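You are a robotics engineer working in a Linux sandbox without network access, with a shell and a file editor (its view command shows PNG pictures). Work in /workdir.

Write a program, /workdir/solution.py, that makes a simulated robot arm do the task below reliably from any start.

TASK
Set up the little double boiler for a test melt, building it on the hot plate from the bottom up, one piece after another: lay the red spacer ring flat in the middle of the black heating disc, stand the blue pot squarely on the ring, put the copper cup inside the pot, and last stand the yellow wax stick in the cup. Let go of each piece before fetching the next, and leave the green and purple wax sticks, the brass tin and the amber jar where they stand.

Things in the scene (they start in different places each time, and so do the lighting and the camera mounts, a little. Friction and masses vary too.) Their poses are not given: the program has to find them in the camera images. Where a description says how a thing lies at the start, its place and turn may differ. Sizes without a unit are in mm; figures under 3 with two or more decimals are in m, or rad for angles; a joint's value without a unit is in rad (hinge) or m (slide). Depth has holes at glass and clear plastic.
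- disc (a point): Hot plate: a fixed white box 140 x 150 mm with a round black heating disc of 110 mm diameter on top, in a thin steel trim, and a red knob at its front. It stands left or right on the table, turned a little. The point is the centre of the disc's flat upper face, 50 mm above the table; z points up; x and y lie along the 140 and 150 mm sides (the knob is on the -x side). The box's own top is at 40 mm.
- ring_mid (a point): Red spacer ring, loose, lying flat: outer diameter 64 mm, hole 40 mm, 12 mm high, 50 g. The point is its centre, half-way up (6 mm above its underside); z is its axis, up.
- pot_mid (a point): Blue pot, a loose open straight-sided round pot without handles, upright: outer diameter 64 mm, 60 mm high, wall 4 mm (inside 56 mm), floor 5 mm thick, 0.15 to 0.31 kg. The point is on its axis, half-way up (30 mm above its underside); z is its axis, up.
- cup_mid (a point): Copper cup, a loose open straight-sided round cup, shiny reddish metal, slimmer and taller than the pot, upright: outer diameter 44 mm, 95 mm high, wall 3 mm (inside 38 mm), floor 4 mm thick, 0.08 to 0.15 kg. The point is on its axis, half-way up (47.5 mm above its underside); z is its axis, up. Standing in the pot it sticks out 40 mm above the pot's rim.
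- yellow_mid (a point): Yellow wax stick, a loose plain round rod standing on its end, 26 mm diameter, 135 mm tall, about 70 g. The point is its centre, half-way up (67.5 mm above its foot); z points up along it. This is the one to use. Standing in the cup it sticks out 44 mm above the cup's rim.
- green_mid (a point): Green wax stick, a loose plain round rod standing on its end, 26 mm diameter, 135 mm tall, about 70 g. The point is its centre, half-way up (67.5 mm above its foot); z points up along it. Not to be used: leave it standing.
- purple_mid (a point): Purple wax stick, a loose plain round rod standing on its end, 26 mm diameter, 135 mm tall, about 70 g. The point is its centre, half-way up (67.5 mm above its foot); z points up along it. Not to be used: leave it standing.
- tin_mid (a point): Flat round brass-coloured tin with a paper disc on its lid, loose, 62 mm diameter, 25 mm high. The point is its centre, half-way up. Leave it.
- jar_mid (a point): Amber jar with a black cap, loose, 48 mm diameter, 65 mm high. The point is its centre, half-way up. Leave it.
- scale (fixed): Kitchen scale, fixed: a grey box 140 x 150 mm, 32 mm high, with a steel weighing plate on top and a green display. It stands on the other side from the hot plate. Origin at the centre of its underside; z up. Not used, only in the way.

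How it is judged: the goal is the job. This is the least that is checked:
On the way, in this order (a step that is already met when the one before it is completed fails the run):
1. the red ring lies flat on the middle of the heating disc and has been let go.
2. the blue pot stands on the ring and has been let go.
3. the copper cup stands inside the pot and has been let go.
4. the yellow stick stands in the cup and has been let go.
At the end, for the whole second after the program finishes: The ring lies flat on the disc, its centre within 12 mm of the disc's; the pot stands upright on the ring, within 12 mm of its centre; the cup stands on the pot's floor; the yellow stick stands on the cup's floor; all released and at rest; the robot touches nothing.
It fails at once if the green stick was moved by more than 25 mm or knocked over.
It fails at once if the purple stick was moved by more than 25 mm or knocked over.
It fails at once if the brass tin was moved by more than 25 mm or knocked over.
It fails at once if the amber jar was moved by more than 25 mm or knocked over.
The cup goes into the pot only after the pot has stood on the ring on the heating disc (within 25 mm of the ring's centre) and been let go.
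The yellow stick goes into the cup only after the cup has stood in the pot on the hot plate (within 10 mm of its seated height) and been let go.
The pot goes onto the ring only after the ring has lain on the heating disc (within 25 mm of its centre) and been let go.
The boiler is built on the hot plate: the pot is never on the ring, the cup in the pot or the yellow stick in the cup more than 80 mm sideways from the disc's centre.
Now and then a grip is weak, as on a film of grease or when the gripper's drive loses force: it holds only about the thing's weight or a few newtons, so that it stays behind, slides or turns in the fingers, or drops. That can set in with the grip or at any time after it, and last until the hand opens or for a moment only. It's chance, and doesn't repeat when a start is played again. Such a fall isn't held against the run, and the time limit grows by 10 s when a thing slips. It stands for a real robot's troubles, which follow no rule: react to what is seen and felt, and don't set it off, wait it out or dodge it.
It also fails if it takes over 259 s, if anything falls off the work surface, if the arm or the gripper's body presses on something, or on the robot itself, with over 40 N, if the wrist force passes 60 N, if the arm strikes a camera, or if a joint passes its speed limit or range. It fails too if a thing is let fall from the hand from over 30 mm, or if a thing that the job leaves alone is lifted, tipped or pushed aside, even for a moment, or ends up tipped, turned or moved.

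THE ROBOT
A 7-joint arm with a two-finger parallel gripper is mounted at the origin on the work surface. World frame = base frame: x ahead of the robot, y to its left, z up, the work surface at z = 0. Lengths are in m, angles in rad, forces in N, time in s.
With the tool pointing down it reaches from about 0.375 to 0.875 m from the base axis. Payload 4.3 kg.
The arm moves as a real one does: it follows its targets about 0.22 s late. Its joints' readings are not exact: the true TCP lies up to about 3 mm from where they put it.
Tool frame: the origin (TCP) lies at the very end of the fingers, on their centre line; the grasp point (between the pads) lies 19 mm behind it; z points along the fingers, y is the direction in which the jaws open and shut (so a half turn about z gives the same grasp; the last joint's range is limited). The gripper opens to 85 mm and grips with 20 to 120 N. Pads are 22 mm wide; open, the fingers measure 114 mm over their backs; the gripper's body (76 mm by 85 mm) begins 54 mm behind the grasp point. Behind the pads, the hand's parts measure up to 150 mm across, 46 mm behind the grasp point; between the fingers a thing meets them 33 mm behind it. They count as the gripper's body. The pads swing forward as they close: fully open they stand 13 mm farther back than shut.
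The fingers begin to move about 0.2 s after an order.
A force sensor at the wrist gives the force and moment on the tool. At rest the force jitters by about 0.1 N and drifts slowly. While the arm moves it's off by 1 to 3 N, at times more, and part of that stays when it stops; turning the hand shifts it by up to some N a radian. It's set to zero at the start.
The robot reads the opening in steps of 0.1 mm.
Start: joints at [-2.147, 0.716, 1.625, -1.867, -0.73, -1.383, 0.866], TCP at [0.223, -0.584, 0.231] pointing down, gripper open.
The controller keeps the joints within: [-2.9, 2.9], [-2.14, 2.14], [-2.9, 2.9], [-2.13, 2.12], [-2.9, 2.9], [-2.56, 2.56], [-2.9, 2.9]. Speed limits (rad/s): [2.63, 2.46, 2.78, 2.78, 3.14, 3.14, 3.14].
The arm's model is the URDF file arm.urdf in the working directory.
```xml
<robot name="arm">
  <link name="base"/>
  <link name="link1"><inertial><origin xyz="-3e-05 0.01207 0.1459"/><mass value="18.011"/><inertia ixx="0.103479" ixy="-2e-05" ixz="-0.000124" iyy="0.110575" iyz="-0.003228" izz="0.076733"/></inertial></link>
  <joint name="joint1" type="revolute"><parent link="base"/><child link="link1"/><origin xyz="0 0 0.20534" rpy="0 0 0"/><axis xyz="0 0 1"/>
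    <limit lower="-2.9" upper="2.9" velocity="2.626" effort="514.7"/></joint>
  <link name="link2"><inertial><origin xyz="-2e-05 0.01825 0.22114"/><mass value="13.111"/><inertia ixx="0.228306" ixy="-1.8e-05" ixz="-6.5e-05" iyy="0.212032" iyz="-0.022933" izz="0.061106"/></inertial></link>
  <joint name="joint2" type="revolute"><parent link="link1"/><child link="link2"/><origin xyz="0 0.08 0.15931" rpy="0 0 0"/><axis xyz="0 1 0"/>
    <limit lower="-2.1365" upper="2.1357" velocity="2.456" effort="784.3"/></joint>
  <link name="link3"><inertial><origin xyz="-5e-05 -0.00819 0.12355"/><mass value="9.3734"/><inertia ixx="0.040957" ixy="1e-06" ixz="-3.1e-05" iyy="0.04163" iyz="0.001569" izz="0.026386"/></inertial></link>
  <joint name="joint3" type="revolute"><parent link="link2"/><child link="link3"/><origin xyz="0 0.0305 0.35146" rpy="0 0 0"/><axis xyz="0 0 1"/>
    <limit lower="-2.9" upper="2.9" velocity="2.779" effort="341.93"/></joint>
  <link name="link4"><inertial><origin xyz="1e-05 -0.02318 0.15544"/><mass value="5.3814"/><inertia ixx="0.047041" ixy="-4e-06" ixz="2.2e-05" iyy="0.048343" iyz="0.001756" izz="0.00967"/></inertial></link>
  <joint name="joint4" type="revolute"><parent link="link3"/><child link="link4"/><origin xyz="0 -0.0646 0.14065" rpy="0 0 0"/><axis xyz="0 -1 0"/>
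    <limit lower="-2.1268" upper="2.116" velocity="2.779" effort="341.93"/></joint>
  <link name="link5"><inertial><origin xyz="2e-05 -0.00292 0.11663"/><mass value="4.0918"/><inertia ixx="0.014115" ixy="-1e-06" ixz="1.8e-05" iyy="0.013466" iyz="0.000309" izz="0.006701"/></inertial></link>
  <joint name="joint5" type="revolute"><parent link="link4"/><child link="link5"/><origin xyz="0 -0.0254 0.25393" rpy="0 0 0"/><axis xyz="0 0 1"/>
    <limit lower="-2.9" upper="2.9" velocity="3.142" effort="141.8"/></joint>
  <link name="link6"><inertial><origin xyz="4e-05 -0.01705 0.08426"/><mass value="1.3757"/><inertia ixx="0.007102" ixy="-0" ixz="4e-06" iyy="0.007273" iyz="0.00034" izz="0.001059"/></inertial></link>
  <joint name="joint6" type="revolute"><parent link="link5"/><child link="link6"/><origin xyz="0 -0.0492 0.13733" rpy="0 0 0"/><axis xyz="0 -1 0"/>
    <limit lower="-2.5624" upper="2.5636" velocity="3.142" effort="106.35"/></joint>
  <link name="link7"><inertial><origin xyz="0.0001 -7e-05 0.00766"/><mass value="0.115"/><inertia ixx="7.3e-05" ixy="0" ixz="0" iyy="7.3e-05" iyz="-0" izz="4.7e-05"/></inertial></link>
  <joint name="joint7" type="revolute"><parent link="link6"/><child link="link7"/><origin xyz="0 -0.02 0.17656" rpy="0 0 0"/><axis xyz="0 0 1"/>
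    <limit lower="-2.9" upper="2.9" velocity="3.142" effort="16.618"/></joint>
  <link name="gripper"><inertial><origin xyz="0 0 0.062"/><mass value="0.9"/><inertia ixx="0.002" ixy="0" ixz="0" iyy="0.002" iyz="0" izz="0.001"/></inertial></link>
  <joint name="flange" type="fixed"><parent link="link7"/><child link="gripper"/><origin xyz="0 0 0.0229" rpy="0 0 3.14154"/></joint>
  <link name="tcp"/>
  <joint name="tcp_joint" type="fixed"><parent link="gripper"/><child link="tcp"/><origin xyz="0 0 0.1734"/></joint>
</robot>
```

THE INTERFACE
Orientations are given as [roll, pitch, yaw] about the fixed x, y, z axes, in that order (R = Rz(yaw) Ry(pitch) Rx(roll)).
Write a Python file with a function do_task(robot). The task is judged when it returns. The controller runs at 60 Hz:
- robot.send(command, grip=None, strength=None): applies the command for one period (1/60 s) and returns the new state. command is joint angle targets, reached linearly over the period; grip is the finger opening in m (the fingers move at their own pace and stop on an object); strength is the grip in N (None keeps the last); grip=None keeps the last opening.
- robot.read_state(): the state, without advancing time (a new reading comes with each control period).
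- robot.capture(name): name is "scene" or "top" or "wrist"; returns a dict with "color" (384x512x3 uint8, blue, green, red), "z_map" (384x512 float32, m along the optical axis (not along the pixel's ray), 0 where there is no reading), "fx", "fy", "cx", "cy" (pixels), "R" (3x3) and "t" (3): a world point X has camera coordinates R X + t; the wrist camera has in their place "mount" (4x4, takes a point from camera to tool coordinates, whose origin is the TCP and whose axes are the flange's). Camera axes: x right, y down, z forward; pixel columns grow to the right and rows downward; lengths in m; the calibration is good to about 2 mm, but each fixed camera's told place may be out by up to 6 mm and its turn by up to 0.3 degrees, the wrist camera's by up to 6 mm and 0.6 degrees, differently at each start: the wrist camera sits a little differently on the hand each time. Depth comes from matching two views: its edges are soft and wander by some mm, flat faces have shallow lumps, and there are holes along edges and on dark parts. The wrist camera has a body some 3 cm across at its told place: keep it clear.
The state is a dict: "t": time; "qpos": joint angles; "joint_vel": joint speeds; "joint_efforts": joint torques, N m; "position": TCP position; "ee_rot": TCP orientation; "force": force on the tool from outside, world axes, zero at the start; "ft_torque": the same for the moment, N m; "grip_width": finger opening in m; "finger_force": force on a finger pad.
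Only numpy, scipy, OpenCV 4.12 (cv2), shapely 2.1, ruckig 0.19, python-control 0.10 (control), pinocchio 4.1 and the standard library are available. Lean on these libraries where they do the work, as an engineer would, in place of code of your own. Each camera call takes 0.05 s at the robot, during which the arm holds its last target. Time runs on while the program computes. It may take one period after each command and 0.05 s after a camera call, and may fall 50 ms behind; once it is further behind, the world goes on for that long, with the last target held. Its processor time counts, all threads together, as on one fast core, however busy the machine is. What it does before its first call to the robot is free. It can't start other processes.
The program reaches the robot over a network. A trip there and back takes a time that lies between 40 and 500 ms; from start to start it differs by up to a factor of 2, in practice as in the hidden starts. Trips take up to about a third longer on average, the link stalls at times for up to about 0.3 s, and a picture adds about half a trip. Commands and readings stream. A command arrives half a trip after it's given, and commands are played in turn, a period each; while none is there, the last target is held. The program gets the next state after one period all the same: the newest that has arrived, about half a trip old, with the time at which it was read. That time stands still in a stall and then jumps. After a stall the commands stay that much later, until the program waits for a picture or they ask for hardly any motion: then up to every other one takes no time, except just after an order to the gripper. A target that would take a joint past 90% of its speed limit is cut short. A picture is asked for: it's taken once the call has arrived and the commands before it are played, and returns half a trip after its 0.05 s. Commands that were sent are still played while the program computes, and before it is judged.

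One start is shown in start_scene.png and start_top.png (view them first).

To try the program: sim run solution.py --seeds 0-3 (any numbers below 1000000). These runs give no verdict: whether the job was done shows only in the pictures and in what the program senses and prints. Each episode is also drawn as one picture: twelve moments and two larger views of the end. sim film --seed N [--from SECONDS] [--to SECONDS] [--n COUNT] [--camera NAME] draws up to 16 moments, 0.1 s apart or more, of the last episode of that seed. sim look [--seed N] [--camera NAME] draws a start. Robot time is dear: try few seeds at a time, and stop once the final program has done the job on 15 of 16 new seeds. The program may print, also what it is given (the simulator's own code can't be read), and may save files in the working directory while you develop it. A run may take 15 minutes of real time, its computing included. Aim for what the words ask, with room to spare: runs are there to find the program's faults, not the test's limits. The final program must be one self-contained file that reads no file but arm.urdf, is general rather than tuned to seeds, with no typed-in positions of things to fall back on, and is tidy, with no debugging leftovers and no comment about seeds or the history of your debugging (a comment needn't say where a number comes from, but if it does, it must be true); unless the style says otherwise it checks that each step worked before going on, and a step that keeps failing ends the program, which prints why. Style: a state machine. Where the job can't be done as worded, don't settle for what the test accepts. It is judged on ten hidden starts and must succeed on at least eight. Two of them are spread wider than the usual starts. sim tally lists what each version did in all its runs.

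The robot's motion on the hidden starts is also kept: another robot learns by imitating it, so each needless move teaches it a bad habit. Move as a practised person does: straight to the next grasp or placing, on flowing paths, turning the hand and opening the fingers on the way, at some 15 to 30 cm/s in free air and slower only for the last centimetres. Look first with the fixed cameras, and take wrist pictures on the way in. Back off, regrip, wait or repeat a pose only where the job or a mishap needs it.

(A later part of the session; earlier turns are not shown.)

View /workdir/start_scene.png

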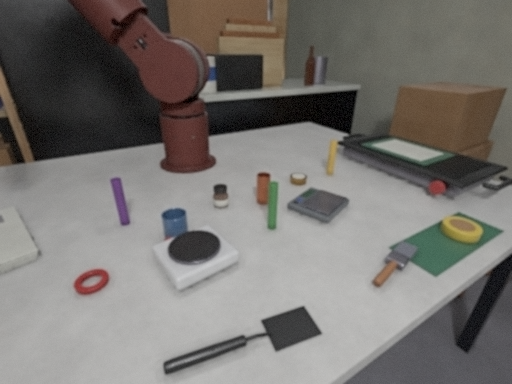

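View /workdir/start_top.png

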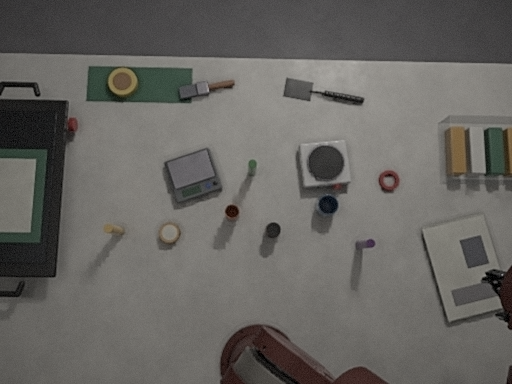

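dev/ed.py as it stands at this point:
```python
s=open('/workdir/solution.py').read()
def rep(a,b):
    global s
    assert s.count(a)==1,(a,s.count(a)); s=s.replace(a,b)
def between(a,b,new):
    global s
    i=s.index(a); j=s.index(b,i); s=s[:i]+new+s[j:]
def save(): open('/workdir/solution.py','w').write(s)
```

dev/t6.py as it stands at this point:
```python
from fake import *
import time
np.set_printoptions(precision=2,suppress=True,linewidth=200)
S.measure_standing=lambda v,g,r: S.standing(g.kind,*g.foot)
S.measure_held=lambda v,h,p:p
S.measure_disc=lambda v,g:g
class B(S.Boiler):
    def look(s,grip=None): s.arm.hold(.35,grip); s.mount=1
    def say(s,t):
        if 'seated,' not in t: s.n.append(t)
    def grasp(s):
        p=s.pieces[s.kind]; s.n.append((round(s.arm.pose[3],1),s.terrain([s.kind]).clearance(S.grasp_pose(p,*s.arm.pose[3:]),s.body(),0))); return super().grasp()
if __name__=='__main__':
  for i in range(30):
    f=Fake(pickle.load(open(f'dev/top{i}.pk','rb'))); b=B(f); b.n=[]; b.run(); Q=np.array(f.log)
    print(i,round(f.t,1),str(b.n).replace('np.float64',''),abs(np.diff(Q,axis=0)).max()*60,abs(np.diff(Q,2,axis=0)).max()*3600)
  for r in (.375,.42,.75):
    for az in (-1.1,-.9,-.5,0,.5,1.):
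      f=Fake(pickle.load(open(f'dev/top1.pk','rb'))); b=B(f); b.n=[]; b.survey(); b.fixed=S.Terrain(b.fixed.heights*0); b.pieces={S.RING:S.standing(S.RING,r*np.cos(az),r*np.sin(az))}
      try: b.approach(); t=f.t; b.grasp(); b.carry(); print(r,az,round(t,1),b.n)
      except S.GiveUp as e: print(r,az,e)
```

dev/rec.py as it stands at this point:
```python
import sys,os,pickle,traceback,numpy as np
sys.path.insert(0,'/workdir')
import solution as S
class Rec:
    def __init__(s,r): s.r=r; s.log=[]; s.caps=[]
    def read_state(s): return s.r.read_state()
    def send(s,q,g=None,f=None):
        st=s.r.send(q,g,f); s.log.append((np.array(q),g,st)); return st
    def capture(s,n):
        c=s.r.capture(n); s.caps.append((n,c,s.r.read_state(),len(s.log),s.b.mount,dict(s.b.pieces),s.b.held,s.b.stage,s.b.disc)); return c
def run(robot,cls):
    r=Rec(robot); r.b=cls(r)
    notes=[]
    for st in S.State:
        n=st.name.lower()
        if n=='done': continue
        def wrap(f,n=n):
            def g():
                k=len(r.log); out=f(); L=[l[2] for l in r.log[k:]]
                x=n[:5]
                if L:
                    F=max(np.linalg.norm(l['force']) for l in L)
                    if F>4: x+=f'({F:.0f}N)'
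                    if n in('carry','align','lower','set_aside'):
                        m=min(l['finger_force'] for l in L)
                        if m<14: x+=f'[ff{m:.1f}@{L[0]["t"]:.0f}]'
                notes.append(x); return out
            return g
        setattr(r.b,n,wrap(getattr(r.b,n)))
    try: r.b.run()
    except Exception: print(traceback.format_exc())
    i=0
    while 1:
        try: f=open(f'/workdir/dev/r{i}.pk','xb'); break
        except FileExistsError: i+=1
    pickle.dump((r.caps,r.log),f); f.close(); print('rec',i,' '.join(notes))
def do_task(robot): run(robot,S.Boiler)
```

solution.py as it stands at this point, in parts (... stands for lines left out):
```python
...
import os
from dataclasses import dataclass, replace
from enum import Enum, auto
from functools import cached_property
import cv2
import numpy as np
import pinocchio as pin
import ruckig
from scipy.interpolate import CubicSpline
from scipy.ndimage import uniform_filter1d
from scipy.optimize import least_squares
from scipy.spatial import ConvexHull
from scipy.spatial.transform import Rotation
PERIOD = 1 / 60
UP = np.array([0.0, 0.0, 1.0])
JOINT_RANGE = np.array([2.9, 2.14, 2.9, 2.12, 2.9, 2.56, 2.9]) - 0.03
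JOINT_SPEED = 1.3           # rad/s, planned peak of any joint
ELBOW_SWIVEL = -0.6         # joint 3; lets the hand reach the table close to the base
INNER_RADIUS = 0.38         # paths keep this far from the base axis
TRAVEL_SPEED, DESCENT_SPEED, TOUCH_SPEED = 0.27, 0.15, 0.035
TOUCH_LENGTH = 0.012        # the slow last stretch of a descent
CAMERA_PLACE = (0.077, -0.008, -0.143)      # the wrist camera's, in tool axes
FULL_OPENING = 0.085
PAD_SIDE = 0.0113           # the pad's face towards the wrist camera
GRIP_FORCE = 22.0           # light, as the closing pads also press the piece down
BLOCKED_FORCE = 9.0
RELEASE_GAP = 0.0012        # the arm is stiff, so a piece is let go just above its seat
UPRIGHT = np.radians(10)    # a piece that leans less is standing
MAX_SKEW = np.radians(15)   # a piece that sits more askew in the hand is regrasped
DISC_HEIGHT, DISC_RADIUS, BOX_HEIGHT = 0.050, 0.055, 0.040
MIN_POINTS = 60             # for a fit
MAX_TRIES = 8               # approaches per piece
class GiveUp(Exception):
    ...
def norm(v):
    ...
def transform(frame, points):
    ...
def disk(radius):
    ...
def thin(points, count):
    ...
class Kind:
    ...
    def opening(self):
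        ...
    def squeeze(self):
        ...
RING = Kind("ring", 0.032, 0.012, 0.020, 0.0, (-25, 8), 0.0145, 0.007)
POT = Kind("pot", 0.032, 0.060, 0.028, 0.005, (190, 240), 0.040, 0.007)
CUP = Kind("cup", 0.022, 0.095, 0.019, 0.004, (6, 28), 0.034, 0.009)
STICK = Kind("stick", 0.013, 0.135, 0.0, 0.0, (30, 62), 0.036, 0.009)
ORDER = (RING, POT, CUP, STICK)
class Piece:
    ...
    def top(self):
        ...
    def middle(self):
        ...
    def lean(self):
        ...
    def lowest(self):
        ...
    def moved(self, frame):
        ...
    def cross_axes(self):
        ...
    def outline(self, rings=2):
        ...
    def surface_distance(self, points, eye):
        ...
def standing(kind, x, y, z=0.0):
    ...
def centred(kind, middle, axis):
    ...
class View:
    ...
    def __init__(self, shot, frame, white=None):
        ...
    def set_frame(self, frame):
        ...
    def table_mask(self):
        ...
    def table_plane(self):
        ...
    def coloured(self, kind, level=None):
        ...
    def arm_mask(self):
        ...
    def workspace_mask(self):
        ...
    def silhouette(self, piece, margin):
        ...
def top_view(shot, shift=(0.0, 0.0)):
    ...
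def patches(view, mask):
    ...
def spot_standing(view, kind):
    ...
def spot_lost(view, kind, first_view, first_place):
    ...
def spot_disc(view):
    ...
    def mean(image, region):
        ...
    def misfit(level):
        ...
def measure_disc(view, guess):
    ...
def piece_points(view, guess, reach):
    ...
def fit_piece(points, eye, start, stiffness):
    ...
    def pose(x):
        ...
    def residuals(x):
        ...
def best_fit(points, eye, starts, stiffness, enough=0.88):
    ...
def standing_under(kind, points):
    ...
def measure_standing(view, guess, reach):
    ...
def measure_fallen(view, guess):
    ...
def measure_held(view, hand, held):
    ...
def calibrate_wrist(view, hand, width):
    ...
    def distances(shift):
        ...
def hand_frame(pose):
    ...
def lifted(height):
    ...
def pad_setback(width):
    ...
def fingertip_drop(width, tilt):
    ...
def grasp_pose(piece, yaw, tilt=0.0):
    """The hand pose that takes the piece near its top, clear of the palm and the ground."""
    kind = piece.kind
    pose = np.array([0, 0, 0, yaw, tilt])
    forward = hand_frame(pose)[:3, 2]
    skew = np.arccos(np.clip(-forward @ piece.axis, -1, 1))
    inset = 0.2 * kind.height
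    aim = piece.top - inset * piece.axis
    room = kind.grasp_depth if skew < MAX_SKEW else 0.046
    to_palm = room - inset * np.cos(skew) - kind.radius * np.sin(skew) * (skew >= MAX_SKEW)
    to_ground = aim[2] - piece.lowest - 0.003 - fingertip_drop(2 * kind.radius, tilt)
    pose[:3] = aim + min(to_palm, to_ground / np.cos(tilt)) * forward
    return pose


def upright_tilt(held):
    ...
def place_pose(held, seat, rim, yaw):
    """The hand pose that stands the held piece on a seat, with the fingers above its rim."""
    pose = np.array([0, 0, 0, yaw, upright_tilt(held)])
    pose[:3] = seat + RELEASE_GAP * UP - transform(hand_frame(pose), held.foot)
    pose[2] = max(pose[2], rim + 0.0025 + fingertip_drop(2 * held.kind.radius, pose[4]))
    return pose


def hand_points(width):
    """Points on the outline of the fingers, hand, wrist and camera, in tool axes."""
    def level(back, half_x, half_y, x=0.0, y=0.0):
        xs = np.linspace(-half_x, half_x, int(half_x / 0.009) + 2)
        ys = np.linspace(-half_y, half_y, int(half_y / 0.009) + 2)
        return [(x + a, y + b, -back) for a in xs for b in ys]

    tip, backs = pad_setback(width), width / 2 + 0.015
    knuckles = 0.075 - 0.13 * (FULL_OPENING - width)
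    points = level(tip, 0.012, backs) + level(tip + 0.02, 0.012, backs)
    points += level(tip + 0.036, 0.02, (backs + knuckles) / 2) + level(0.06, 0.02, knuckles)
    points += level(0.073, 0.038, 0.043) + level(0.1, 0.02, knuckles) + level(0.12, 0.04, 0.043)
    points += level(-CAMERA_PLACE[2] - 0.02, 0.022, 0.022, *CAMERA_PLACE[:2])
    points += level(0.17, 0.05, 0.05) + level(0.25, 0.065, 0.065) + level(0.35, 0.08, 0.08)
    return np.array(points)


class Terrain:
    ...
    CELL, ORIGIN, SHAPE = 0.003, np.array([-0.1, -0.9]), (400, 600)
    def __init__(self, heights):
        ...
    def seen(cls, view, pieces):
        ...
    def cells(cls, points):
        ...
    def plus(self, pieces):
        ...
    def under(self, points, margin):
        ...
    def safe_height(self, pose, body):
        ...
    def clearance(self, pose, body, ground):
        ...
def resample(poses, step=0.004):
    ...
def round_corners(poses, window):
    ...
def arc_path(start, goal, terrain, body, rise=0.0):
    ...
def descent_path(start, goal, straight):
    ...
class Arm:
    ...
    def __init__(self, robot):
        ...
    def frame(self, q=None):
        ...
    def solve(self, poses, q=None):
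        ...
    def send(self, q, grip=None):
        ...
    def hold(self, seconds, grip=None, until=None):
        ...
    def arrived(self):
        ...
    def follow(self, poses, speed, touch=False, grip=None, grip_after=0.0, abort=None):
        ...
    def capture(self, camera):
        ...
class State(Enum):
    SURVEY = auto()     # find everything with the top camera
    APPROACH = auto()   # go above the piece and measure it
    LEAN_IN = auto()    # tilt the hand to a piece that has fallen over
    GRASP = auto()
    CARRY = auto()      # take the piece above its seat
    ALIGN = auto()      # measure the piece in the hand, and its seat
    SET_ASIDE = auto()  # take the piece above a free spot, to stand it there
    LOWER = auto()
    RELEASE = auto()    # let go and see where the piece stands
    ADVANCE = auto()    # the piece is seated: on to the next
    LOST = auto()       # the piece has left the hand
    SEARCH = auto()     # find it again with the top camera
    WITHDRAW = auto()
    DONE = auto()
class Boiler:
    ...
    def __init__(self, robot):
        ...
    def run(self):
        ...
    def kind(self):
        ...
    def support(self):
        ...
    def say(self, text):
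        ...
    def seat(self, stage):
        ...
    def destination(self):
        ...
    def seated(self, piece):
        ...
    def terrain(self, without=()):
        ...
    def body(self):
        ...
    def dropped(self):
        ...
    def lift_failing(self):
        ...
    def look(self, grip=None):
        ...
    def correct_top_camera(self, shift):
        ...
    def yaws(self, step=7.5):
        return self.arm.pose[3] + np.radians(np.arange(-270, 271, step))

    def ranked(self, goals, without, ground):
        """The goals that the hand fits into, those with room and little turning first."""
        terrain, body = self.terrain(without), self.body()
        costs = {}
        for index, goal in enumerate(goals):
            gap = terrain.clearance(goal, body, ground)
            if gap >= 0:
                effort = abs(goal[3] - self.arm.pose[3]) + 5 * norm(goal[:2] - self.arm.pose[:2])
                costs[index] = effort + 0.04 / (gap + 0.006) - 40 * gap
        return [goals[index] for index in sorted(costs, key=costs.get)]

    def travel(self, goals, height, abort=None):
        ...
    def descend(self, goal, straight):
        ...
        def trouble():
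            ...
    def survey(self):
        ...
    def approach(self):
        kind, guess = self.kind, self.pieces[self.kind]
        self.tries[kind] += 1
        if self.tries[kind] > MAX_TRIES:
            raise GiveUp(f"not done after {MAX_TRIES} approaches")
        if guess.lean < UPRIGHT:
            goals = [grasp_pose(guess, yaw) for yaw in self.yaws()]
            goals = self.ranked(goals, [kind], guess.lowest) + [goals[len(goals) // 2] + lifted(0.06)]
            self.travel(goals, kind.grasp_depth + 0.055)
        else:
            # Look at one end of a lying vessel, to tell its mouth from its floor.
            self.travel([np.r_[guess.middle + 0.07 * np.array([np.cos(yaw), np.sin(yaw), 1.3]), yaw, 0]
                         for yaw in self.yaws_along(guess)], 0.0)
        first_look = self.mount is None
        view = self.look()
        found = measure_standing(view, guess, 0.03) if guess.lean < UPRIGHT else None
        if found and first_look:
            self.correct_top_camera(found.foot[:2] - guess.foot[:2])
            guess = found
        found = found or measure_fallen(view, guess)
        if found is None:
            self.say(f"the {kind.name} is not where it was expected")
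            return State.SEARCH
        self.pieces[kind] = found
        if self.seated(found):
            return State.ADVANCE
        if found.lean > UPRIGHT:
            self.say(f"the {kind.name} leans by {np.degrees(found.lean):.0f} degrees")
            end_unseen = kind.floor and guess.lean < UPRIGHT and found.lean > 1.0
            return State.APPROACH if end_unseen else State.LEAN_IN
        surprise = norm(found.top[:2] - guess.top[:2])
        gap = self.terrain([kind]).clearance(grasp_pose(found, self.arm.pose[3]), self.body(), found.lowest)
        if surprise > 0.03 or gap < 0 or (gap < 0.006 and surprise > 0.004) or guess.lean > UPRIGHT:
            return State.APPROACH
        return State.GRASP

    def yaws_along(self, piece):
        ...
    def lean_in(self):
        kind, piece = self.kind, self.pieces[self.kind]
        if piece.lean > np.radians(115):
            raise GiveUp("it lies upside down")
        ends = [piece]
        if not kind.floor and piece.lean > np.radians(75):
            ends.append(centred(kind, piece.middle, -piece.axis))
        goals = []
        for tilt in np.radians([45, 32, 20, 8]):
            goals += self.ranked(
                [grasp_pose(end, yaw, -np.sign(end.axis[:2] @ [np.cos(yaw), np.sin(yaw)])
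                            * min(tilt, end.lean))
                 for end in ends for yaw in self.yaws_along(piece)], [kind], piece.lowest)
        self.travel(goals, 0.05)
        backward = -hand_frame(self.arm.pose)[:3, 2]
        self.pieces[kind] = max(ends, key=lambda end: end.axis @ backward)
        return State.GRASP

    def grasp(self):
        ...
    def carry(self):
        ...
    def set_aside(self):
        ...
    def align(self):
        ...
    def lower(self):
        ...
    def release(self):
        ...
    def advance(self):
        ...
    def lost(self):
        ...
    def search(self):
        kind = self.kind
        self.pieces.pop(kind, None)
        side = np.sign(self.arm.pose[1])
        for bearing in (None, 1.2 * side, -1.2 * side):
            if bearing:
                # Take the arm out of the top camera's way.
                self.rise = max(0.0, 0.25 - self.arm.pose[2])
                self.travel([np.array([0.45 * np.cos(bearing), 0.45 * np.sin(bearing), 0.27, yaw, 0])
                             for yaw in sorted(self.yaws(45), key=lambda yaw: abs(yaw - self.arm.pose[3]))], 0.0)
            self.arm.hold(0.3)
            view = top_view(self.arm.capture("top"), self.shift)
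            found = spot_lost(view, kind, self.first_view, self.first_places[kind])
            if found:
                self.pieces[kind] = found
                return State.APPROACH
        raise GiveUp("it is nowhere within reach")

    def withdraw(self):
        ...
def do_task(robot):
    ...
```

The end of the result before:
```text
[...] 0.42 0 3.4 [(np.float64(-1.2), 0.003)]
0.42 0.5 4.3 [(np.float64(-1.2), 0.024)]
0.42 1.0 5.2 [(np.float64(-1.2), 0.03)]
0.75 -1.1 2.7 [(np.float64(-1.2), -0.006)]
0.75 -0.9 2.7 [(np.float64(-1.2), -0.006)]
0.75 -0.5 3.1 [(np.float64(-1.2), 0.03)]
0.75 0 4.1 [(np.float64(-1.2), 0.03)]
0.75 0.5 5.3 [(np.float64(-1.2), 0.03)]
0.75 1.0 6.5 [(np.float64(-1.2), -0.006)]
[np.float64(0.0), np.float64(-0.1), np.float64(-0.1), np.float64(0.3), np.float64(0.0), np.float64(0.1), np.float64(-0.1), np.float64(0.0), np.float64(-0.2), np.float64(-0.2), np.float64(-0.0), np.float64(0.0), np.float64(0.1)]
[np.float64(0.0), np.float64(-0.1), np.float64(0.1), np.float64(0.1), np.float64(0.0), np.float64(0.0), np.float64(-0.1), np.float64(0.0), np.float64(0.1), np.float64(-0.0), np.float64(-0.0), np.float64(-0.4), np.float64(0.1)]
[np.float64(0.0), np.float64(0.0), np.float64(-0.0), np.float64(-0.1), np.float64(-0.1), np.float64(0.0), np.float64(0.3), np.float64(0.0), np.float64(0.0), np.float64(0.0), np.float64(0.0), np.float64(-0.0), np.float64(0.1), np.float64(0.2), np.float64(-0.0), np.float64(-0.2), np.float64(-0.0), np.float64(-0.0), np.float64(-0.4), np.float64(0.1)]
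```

```bash
cd /workdir/dev; python3 - <<'E'
from ed import *
rep("effort + 0.04 / (gap + 0.006) - 40 * gap","effort + 16 * np.exp(-gap / 0.0062)")
save()
E
cd ..; cat > dev/t7.py <<'E'
from t6 import *
rng=np.random.default_rng(0); res={}
for i in range(45):
    f=Fake(pickle.load(open(f'dev/top{i%30}.pk','rb'))); b=B(f); b.n=[]; b.survey(); b.approach(); b.stage=1+i%3; k=b.kind
    for j,z in zip(range(b.stage),(.05,.062,.067)): b.pieces[S.ORDER[j]]=S.standing(S.ORDER[j],*b.disc[:2],z)
    home=b.pieces.pop(k); T=b.terrain()
    while 1:
        u=rng.random(); m=home.foot*(1-u)+b.disc*u+rng.normal(size=3)*.06; m[2]=k.radius; a=rng.random()*6.28; p=S.centred(k,m,np.array([np.cos(a),np.sin(a),0]))
        if T.under(p.outline(8),.003).max()==0 and np.hypot(*m[:2])>.35: break
    b.pieces[k]=S.standing(k,*m[:2]); st='hover'; t0=time.process_time(); ts=f.t
    try:
        b.travel([S.grasp_pose(b.pieces[k],b.arm.pose[3])],.09); b.pieces[k]=p; ts=f.t
        st='lean'; b.lean_in(); t1=b.arm.pose[4]; st='grasp'; b.grasp(); st='aside'; b.set_aside(); b.align(); st='lower'; b.lower(); t2=b.arm.pose[4]; b.release(); st='again'; b.approach(); st='ok %.1f %.1f'%(t1,t2)
    except S.GiveUp as e: st+=' '+str(e)
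    print(i,k.name,m,round(a-np.arctan2(m[1],m[0]),1),st,round(f.t-ts,1),'cpu',round(time.process_time()-t0,1),round(abs(np.diff(f.log,axis=0)).max()*60,1))
E
OMP_NUM_THREADS=1 python3 dev/t7.py
```

```text
0 pot [ 0.56 -0.35  0.03] 5.1 hover the hand has no room there, or the arm cannot reach 0.0 cpu 0.1 1.3
1 cup [0.43 0.26 0.02] 2.1 lean the hand has no room there, or the arm cannot reach 0.0 cpu 0.1 1.3
2 stick [ 0.67 -0.03  0.01] 2.5 ok -0.8 0.8 13.6 cpu 1.1 1.3
3 pot [0.7  0.31 0.03] 4.8 lean the hand has no room there, or the arm cannot reach 0.0 cpu 0.1 1.3
4 cup [ 0.5  -0.32  0.02] 0.9 lean the hand has no room there, or the arm cannot reach 0.0 cpu 0.1 1.1
5 stick [0.49 0.17 0.01] 1.5 ok -0.8 0.8 8.3 cpu 0.5 1.3
6 pot [ 0.64 -0.38  0.03] 3.4 lean the hand has no room there, or the arm cannot reach 0.0 cpu 0.1 1.3
7 cup [0.46 0.1  0.02] 4.4 ok -0.8 0.8 8.3 cpu 0.4 1.3
8 stick [0.73 0.   0.01] 1.6 ok 0.8 -0.8 7.7 cpu 0.5 1.3
9 pot [ 0.58 -0.04  0.03] 3.5 ok 0.6 -1.0 10.8 cpu 0.4 1.3
10 cup [ 0.59 -0.02  0.02] 5.7 ok -0.8 0.8 10.4 cpu 0.7 1.3
11 stick [0.42 0.33 0.01] -0.6 ok -0.8 0.8 10.3 cpu 0.9 1.3
12 pot [0.61 0.09 0.03] 4.3 ok -0.8 0.8 7.8 cpu 0.5 1.3
13 cup [ 0.69 -0.04  0.02] 2.2 ok 0.8 -0.8 9.5 cpu 0.6 1.3
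14 stick [ 0.55 -0.03  0.01] 1.1 ok 0.8 -0.8 8.5 cpu 0.5 1.3
15 pot [0.52 0.   0.03] 3.6 lean the hand has no room there, or the arm cannot reach 0.0 cpu 0.1 1.0
16 cup [0.5  0.07 0.02] 1.9 ok 0.1 -1.4 8.0 cpu 0.4 1.3
17 stick [ 0.43 -0.4   0.01] 4.5 ok 0.8 -0.8 9.3 cpu 0.6 1.3
18 pot [0.57 0.39 0.03] 0.4 ok -0.6 1.0 10.6 cpu 0.7 1.3
19 cup [0.46 0.05 0.02] 5.0 ok -0.8 0.8 8.9 cpu 0.6 1.3
20 stick [ 0.45 -0.07  0.01] 5.2 ok 0.3 -1.2 8.8 cpu 0.7 1.3
21 pot [0.51 0.2  0.03] 5.4 ok -0.6 1.0 9.0 cpu 0.6 1.3
22 cup [ 0.48 -0.14  0.02] 1.1 ok 0.6 -1.0 8.8 cpu 0.4 1.3
23 stick [0.51 0.13 0.01] 2.4 ok -0.6 1.0 9.5 cpu 0.9 1.3
24 pot [0.31 0.24 0.03] 2.3 lean the hand has no room there, or the arm cannot reach 0.0 cpu 0.4 1.3
25 cup [ 0.56 -0.06  0.02] 6.0 ok -0.8 0.8 10.2 cpu 0.7 1.3
26 stick [0.47 0.23 0.01] 4.3 ok 0.6 -1.0 8.9 cpu 0.7 1.3
27 pot [ 0.67 -0.41  0.03] 6.2 ok -0.1 1.4 10.3 cpu 1.2 1.3
28 cup [0.46 0.15 0.02] 2.9 ok 0.1 -1.4 8.7 cpu 0.8 1.3
29 stick [ 0.44 -0.12  0.01] 3.8 ok 0.6 -1.0 9.6 cpu 0.9 1.3
30 pot [ 0.46 -0.22  0.03] 4.9 hover the hand has no room there, or the arm cannot reach 0.0 cpu 0.0 1.3
31 cup [0.47 0.31 0.02] 3.0 ok -0.3 1.2 8.3 cpu 1.0 1.3
32 stick [ 0.58 -0.03  0.01] 2.2 ok -0.8 0.8 11.0 cpu 0.8 1.3
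33 pot [0.45 0.14 0.03] 1.3 ok 0.8 -0.8 8.9 cpu 0.7 1.3
34 cup [ 0.47 -0.32  0.02] 6.7 lean the hand has no room there, or the arm cannot reach 0.0 cpu 0.1 1.1
35 stick [0.55 0.08 0.01] 3.1 ok 0.3 -1.2 10.1 cpu 0.9 1.3
36 pot [ 0.45 -0.29  0.03] 1.7 ok 0.6 -1.0 8.8 cpu 0.6 1.3
37 cup [0.41 0.11 0.02] 3.3 lean the hand has no room there, or the arm cannot reach 0.0 cpu 0.5 1.3
38 stick [ 0.69 -0.04  0.01] 0.7 ok 0.6 -1.0 9.6 cpu 0.7 1.3
39 pot [0.5  0.08 0.03] 3.5 ok -0.3 1.2 8.1 cpu 0.8 1.3
40 cup [0.47 0.24 0.02] 1.8 ok 0.8 -0.8 8.3 cpu 0.6 1.3
41 stick [0.42 0.3  0.01] 1.2 ok 0.8 -0.8 8.5 cpu 0.6 1.3
42 pot [0.47 0.12 0.03] 5.4 ok -0.8 0.8 9.5 cpu 0.6 1.3
43 cup [0.53 0.04 0.02] 3.1 ok 0.1 -1.4 8.9 cpu 1.2 1.3
44 stick [ 0.6  -0.04  0.01] 0.2 ok -0.6 1.0 9.6 cpu 1.4 1.3
```

```bash
cd /workdir/dev; python3 - <<'E'
from ed import *
rep("level(0.35, 0.08, 0.08)","level(0.36, 0.12, 0.12)")
between("    def level(back","    tip, backs",'''    def level(back, half_x, half_y, x=0.0, y=0.0):
        xs = np.linspace(-half_x, half_x, int(half_x / 0.009) + 2)
        ys = np.linspace(-half_y, half_y, int(half_y / 0.009) + 2)
        return [(x + a, y + b, -back) for a in xs for b in ys]

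''')
rep("[45, 32, 20, 8]","[45, 32, 21]")
between("    pose = np.array([0, 0, 0, yaw, upright_tilt","    return pose\n\n\ndef hand_points",'''    # A flat piece settles by itself, and leaves no room under a hand that is tilted far.
    limit = np.radians(70 if held.kind.height > held.kind.radius else 30)
    pose = np.array([0, 0, 0, yaw, np.clip(upright_tilt(held), -limit, limit)])
    turned = held.moved(hand_frame(pose))
    pose[:2] = seat[:2] - turned.foot[:2]
    pose[2] = max(seat[2] + RELEASE_GAP - turned.lowest,
                  rim + 0.0025 + fingertip_drop(2 * held.kind.radius, pose[4]))
''')
rep('''            goals = [grasp_pose(guess, yaw) for yaw in self.yaws()]
            goals = self.ranked(goals, [kind], guess.lowest) + [goals[len(goals) // 2] + lifted(0.06)]
            self.travel(goals, kind.grasp_depth + 0.055)
''','''            goals = [grasp_pose(guess, yaw) for yaw in self.yaws()]
            just_looking = [goal + lifted(0.06) for goal in goals[::4]]
            self.travel(self.ranked(goals, [kind], guess.lowest) + just_looking, kind.grasp_depth + 0.055)
''')
rep('''        return self.arm.pose[3] + np.radians(np.arange(-270, 271, step))
''','''        """Yaws to choose from, nearest first."""
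        return self.arm.pose[3] + np.radians(sorted(np.arange(-270, 271, step), key=abs))
''')
rep("for yaw in sorted(self.yaws(45), key=lambda yaw: abs(yaw - self.arm.pose[3]))]","for yaw in self.yaws(45)]")
save()
E
cat > drop.py <<'E'
import sys; sys.path.insert(0,'/workdir/dev')
import rec, numpy as np, solution as S
KINDS=open('/workdir/dev/drop.txt').read().split()
class B(S.Boiler):
    def __init__(s,r):
        super().__init__(r); send=r.send; s.todo=set(KINDS); s.n=0
        def f(q,g=None,F=None):
            if s.held and s.kind.name in s.todo and np.linalg.norm(s.arm.pose[:2]-s.picked.top[:2])>.03:
                s.todo.discard(s.kind.name); s.n=12; s.w=s.kind.radius*2
            if s.n: s.n-=1; g=s.w+.004 if s.n else s.w-.004
            return send(q,g,F)
        r.send=f
def do_task(robot): rec.run(robot,B)
E
echo ring pot cup stick > drop.txt; cd ..; sim run dev/drop.py --seeds 14-14
```

```text
seed 14: ran (116.77 s, 5.18 s of it while the program computed)
  peaks (forces smoothed over 0.04 s; joint_speed as a share of its limit): {'wrist_N': 35.33, 'joint_speed': 0.43}
  printed:
      10.0 s  the ring slipped from the hand
      21.1 s  the ring is seated, 0.4 mm off centre
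      29.2 s  the pot slipped from the hand
      31.6 s  the pot leans by 90 degrees
      34.3 s  the pot leans by 90 degrees
      46.1 s  the pot is set aside
      53.9 s  the pot slipped from the hand
      64.9 s  the pot is seated, 0.4 mm off centre
      71.7 s  the cup slipped from the hand
      82.0 s  the cup is seated, 1.1 mm off centre
      89.3 s  the stick slipped from the hand
      91.8 s  the stick leans by 90 degrees
     101.9 s  the stick is set aside
     113.2 s  the stick is seated, 0.7 mm off centre
     114.9 s  the boiler is built
    rec 6 surve appro grasp(27N) carry(25N)[ff0.0@8] lost appro grasp(29N) carry(29N) align lower relea advan appro grasp(22N) carry(6N)[ff0.0@27] lost appro appro lean_ grasp(14N) set_a(17N) align lower(30N) relea(20N) appro grasp(23N) carry(20N)[ff0.0@52] lost appro grasp(7N) carry(17N) align lower relea advan appro grasp(16N) carry(17N)[ff0.0@70] lost appro grasp(15N) carry(18N)[ff10.2@76] align lower relea advan appro grasp(8N) carry(12N)[ff0.0@87] lost appro lean_ grasp(10N) set_a(14N) align lower(18N) relea(43N) appro grasp carry(7N) align lower relea advan withd
seed 14 drawn, picture: /workdir/pics/film_42_14.png
1 run
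```

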